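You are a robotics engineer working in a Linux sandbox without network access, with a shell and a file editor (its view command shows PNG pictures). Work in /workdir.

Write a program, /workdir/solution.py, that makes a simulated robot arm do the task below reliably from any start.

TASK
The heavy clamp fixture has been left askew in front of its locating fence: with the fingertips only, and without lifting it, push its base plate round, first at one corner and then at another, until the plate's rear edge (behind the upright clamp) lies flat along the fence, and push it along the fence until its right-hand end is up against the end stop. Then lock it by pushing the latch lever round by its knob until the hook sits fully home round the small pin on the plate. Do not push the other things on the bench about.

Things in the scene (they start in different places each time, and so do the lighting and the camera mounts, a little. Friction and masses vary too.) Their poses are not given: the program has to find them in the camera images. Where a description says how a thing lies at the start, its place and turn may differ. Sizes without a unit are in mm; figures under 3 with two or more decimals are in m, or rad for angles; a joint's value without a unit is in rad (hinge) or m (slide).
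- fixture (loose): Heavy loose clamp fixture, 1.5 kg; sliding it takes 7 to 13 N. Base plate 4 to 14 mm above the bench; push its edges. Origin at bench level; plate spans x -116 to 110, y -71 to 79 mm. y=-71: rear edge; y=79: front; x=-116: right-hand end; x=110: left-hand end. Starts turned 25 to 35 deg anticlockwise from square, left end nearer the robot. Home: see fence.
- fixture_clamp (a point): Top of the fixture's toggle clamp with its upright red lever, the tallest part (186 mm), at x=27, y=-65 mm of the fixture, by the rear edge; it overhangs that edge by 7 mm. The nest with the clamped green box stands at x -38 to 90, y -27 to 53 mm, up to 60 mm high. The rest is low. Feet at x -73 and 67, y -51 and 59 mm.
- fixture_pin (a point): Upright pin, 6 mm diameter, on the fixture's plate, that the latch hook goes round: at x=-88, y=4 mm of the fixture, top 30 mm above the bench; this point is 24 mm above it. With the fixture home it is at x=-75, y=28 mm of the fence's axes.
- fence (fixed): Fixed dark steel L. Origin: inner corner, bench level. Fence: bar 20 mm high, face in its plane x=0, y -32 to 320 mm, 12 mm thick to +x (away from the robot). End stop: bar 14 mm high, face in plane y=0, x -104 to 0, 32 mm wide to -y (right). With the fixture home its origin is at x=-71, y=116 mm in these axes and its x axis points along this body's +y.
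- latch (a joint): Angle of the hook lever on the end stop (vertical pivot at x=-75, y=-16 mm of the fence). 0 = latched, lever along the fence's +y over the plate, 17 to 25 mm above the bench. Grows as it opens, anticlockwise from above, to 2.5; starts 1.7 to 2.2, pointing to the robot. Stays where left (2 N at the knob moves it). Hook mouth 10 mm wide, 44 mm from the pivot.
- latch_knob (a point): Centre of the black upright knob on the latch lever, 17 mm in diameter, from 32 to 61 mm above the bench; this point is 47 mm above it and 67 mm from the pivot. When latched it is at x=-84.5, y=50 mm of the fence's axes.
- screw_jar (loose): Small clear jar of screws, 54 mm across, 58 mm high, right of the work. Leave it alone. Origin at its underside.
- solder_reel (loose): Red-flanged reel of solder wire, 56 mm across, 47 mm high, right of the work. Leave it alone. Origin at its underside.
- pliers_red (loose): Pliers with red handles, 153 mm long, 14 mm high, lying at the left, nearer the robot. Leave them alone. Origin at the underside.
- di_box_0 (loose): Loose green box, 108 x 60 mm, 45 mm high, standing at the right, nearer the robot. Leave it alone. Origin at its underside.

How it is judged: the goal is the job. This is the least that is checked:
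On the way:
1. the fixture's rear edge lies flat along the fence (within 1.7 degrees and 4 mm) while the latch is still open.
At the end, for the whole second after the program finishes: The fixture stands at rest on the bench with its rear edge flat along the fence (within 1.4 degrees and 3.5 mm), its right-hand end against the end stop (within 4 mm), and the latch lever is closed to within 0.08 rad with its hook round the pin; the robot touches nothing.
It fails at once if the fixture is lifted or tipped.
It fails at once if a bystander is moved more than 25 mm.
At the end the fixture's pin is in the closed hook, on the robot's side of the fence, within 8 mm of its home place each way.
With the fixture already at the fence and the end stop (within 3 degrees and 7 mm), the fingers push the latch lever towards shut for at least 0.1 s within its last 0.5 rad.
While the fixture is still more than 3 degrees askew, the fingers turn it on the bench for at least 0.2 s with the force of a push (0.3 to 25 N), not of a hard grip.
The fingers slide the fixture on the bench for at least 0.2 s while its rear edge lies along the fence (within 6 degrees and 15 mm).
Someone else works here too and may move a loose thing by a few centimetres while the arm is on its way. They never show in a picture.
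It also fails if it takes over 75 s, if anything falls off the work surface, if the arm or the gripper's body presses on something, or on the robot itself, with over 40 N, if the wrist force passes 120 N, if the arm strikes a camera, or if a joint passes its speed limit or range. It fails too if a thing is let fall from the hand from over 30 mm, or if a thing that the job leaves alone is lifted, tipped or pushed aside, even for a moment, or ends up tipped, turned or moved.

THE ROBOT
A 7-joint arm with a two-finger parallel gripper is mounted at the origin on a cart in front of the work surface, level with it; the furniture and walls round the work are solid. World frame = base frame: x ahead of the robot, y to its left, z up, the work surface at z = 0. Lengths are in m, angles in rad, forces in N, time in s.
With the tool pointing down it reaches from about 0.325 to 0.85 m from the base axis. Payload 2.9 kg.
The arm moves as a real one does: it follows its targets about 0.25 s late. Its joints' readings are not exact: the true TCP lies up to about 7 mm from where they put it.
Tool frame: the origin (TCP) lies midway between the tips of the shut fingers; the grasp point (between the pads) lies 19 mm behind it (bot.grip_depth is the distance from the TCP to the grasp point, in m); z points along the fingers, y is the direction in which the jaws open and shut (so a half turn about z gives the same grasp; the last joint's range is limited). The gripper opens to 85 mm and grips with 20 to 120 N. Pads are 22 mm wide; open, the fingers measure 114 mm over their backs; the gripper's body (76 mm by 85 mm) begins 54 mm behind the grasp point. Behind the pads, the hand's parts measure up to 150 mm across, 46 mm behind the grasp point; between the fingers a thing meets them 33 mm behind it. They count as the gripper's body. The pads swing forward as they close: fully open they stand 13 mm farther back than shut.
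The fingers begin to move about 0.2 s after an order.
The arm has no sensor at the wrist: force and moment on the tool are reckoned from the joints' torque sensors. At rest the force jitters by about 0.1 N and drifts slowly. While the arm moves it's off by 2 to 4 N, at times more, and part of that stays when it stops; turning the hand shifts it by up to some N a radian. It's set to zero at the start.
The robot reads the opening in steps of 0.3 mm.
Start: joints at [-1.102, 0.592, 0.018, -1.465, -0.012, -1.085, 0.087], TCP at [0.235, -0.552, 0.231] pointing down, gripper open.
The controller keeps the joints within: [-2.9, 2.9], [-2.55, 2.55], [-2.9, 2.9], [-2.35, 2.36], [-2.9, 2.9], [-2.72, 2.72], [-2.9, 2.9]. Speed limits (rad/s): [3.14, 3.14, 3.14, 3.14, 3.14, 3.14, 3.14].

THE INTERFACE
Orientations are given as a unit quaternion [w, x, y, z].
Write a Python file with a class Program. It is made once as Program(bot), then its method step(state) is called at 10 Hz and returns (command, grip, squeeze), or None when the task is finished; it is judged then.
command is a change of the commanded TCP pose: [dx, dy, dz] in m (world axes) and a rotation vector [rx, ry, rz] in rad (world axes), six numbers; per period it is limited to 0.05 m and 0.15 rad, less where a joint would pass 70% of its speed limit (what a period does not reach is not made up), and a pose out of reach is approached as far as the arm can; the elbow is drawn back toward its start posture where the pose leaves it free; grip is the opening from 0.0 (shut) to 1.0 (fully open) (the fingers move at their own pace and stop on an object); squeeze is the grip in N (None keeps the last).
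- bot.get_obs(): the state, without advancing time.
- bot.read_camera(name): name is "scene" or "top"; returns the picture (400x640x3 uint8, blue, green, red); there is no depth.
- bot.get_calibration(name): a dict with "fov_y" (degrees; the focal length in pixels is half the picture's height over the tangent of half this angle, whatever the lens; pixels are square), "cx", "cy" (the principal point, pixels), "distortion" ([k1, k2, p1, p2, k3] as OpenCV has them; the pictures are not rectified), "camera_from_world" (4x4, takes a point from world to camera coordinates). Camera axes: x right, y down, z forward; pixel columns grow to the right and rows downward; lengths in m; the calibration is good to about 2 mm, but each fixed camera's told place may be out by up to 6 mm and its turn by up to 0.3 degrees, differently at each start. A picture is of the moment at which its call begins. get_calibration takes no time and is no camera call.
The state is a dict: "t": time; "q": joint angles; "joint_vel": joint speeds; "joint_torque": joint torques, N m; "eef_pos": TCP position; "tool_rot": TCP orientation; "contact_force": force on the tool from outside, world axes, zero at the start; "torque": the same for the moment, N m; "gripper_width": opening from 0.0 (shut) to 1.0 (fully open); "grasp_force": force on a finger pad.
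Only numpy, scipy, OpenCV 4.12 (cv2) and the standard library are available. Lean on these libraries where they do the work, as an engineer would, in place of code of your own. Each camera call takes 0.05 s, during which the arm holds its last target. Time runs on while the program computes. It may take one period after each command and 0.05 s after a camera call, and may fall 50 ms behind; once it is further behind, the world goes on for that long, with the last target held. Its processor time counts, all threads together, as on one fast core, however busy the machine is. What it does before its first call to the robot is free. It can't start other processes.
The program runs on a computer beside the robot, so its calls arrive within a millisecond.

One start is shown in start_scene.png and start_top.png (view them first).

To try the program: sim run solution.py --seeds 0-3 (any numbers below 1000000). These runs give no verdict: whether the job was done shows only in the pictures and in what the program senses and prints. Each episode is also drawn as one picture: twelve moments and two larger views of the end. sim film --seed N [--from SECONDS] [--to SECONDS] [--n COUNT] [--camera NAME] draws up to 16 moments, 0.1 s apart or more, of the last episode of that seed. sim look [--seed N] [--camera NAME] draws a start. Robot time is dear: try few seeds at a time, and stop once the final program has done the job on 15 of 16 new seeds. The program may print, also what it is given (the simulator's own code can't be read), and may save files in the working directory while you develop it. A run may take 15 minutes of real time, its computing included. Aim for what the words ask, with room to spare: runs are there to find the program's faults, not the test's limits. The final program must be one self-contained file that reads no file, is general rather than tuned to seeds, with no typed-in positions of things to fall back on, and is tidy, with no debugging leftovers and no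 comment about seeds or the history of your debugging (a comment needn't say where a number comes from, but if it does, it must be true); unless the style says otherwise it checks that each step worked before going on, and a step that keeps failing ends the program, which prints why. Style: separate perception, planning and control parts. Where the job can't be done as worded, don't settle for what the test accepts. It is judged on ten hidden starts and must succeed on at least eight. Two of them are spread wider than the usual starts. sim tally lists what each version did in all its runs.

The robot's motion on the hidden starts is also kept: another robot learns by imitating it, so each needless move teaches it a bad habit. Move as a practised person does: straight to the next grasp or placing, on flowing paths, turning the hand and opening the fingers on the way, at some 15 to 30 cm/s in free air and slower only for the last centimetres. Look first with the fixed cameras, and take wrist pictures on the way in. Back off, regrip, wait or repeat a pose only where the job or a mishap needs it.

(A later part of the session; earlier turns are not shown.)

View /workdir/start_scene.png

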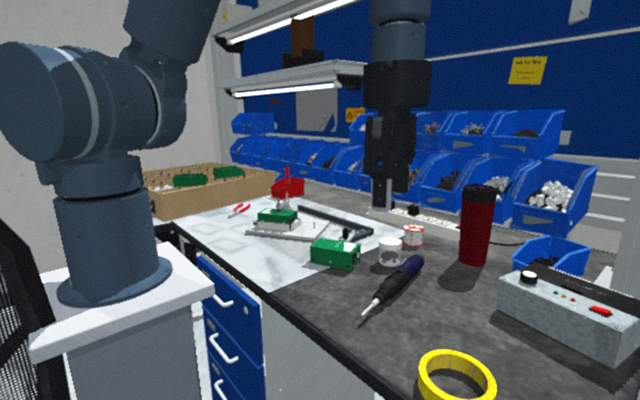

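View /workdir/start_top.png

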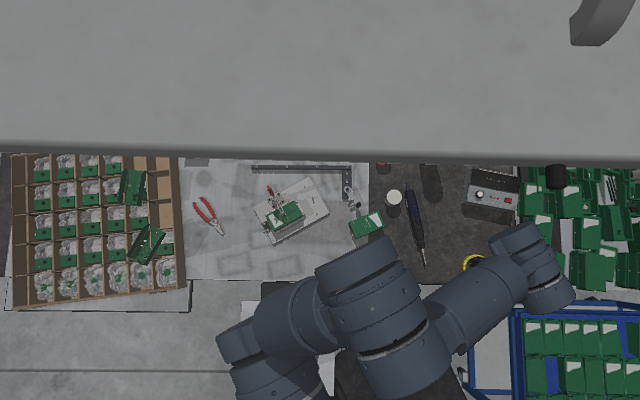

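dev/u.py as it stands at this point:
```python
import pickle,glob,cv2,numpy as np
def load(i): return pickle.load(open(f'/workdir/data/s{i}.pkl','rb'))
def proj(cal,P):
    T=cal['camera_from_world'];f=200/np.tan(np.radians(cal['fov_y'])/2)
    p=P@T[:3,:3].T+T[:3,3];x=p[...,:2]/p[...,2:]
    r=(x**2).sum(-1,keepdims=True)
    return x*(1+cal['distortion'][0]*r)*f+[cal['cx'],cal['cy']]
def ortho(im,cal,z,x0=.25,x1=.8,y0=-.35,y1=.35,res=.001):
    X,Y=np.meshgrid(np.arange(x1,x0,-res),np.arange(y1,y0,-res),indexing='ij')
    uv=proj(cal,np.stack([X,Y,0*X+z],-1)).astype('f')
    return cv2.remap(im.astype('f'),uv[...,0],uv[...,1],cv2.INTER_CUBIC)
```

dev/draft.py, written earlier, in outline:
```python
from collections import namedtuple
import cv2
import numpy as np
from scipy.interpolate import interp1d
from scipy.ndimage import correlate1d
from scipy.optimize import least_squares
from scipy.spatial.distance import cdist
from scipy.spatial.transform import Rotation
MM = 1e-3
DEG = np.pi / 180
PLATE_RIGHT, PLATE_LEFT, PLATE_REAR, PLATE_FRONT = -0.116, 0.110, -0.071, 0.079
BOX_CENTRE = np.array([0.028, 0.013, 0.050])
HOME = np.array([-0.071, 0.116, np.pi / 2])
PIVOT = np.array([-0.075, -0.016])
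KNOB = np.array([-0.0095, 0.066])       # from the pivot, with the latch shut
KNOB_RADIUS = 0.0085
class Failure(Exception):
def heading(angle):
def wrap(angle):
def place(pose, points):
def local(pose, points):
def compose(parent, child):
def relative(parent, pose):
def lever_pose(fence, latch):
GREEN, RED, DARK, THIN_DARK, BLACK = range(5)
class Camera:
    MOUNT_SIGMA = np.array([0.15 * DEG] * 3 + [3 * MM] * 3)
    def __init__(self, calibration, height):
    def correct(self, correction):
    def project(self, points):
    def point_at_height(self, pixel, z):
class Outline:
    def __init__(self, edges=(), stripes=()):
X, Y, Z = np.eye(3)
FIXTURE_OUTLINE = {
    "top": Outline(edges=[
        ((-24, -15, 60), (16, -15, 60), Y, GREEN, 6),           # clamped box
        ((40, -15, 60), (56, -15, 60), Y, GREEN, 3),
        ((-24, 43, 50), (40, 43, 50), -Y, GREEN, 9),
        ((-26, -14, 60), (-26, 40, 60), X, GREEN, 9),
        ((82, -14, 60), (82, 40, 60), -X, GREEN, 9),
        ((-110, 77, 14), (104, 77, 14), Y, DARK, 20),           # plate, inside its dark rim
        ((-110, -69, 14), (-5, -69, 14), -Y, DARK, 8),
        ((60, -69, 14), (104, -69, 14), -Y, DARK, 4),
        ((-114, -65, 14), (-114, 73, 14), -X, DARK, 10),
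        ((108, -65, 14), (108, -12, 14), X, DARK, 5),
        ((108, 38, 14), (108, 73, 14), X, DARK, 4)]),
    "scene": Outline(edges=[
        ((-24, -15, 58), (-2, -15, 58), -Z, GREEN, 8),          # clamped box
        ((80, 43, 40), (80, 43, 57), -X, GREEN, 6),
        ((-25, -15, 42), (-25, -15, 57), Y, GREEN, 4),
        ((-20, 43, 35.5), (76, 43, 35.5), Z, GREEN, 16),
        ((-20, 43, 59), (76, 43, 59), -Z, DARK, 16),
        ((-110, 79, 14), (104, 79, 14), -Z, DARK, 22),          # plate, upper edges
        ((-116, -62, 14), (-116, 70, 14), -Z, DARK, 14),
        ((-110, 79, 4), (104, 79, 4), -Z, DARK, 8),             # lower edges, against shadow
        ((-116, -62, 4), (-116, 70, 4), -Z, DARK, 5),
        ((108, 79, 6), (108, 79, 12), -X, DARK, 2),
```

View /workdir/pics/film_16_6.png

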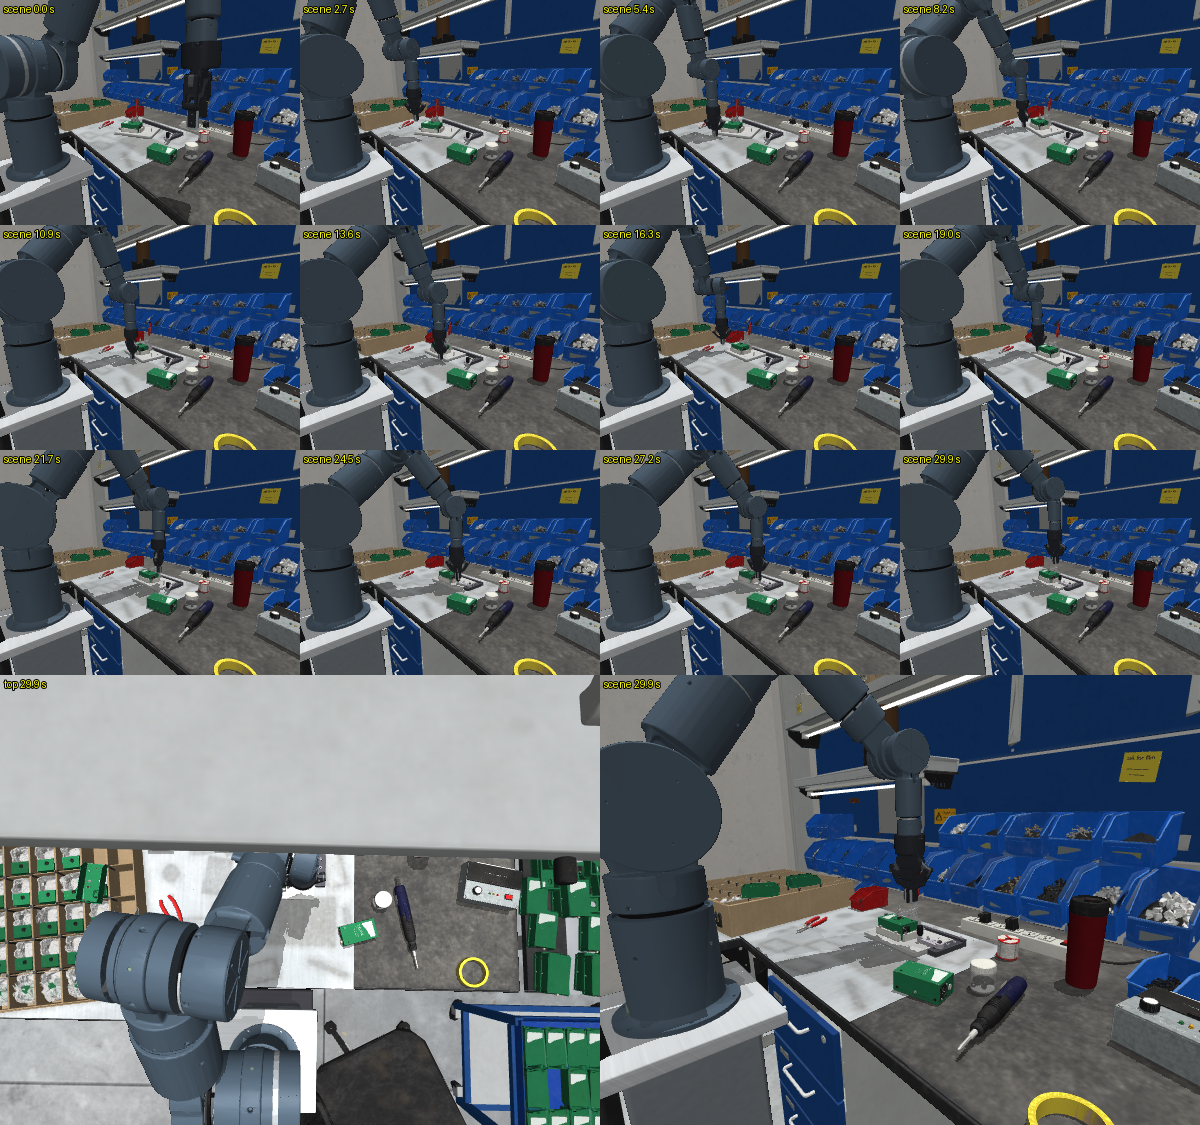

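```bash
cd /workdir; cat > dev/shelf.py <<'E'
from u import load
from draft import *
from scipy.sparse import lil_matrix
np.set_printoptions(suppress=True,precision=3,linewidth=200)
D=[load(i) for i in range(14)];G=[cv2.createCLAHE(2,(4,4)).apply(np.mean(d['scene'],(0,3)).astype('u1')) for d in D]
C=[Camera(d['scene_cal'],400) for d in D];r=2
p0=cv2.goodFeaturesToTrack(G[r],260,.02,6);obs=[]
for i in range(14):
    eye=-C[r].rotation.T@C[r].shift;ray=np.c_[(p0[:,0]-C[r].centre)/C[r].focal,np.ones(len(p0))]@C[r].rotation;P0=eye+ray*1.2
    g=C[i].project(P0).astype('f')[:,None]
    p,s,e=cv2.calcOpticalFlowPyrLK(G[r],G[i],p0,g,winSize=(15,15),maxLevel=2,flags=4)
    b,s2,_=cv2.calcOpticalFlowPyrLK(G[i],G[r],p,p0.copy(),winSize=(15,15),maxLevel=0,flags=4)
    ok=(s[:,0]>0)&(np.linalg.norm(b-p0,axis=2)[:,0]<.3)&(e[:,0]<18)
    obs+=[(i,j,*p[j,0]) for j in np.where(ok)[0]]
O=np.array(obs);cnt=np.bincount(O[:,1].astype(int),minlength=len(p0));O=O[cnt[O[:,1].astype(int)]>=8];I,J=O[:,:2].T.astype(int)
def res(v):
    m=v[:84].reshape(14,6);P=v[84:].reshape(-1,3);out=np.zeros((len(O),2))
    for i in range(14):C[i].correct(m[i]);out[I==i]=C[i].project(P[J[I==i]])-O[I==i,2:]
    return np.r_[out.ravel()/.4,(m/Camera.MOUNT_SIGMA).ravel()]
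S=lil_matrix((2*len(O)+84,84+3*len(p0)))
for k,(i,j) in enumerate(zip(I,J)):S[2*k:2*k+2,6*i:6*i+6]=1;S[2*k:2*k+2,84+3*j:87+3*j]=1
for k in range(84):S[2*len(O)+k,k]=1
R=least_squares(res,np.r_[np.zeros(84),P0.ravel()],jac_sparsity=S,loss='soft_l1',x_scale='jac',max_nfev=150);P=R.x[84:].reshape(-1,3)
for j in sorted(set(J),key=lambda j:p0[j,0,1]):
    if p0[j,0,1]<105 and p0[j,0,0]>215:print(p0[j,0],P[j],cnt[j])
for a in(25,35):
  pl=Planner(np.array([-.14,.18,(90+a)*DEG]),np.zeros(3),[])
  for s in(-35,-25,-15,-5,0,10):
    q=pl._predict_turn(s*DEG);print(a,s,len(q),q[-1]*[1e3,1e3,1/DEG],place(q,[.11,.079])[:,1].max(),stop_gap(q).min())
E
python3 dev/shelf.py
```

```text
Traceback (most recent call last):
  File "/workdir/dev/shelf.py", line 11, in <module>
    p,s,e=cv2.calcOpticalFlowPyrLK(G[r],G[i],p0,g,winSize=(15,15),maxLevel=2,flags=4)
          ~~~~~~~~~~~~~~~~~~~~~~~~^^^^^^^^^^^^^^^^^^^^^^^^^^^^^^^^^^^^^^^^^^^^^^^^^^^
cv2.error: OpenCV(4.12.0) :-1: error: (-5:Bad argument) in function 'calcOpticalFlowPyrLK'
> Overload resolution failed:
>  - Layout of the output array nextPts is incompatible with cv::Mat
>  - Expected Ptr<cv::UMat> for argument 'nextPts'
```

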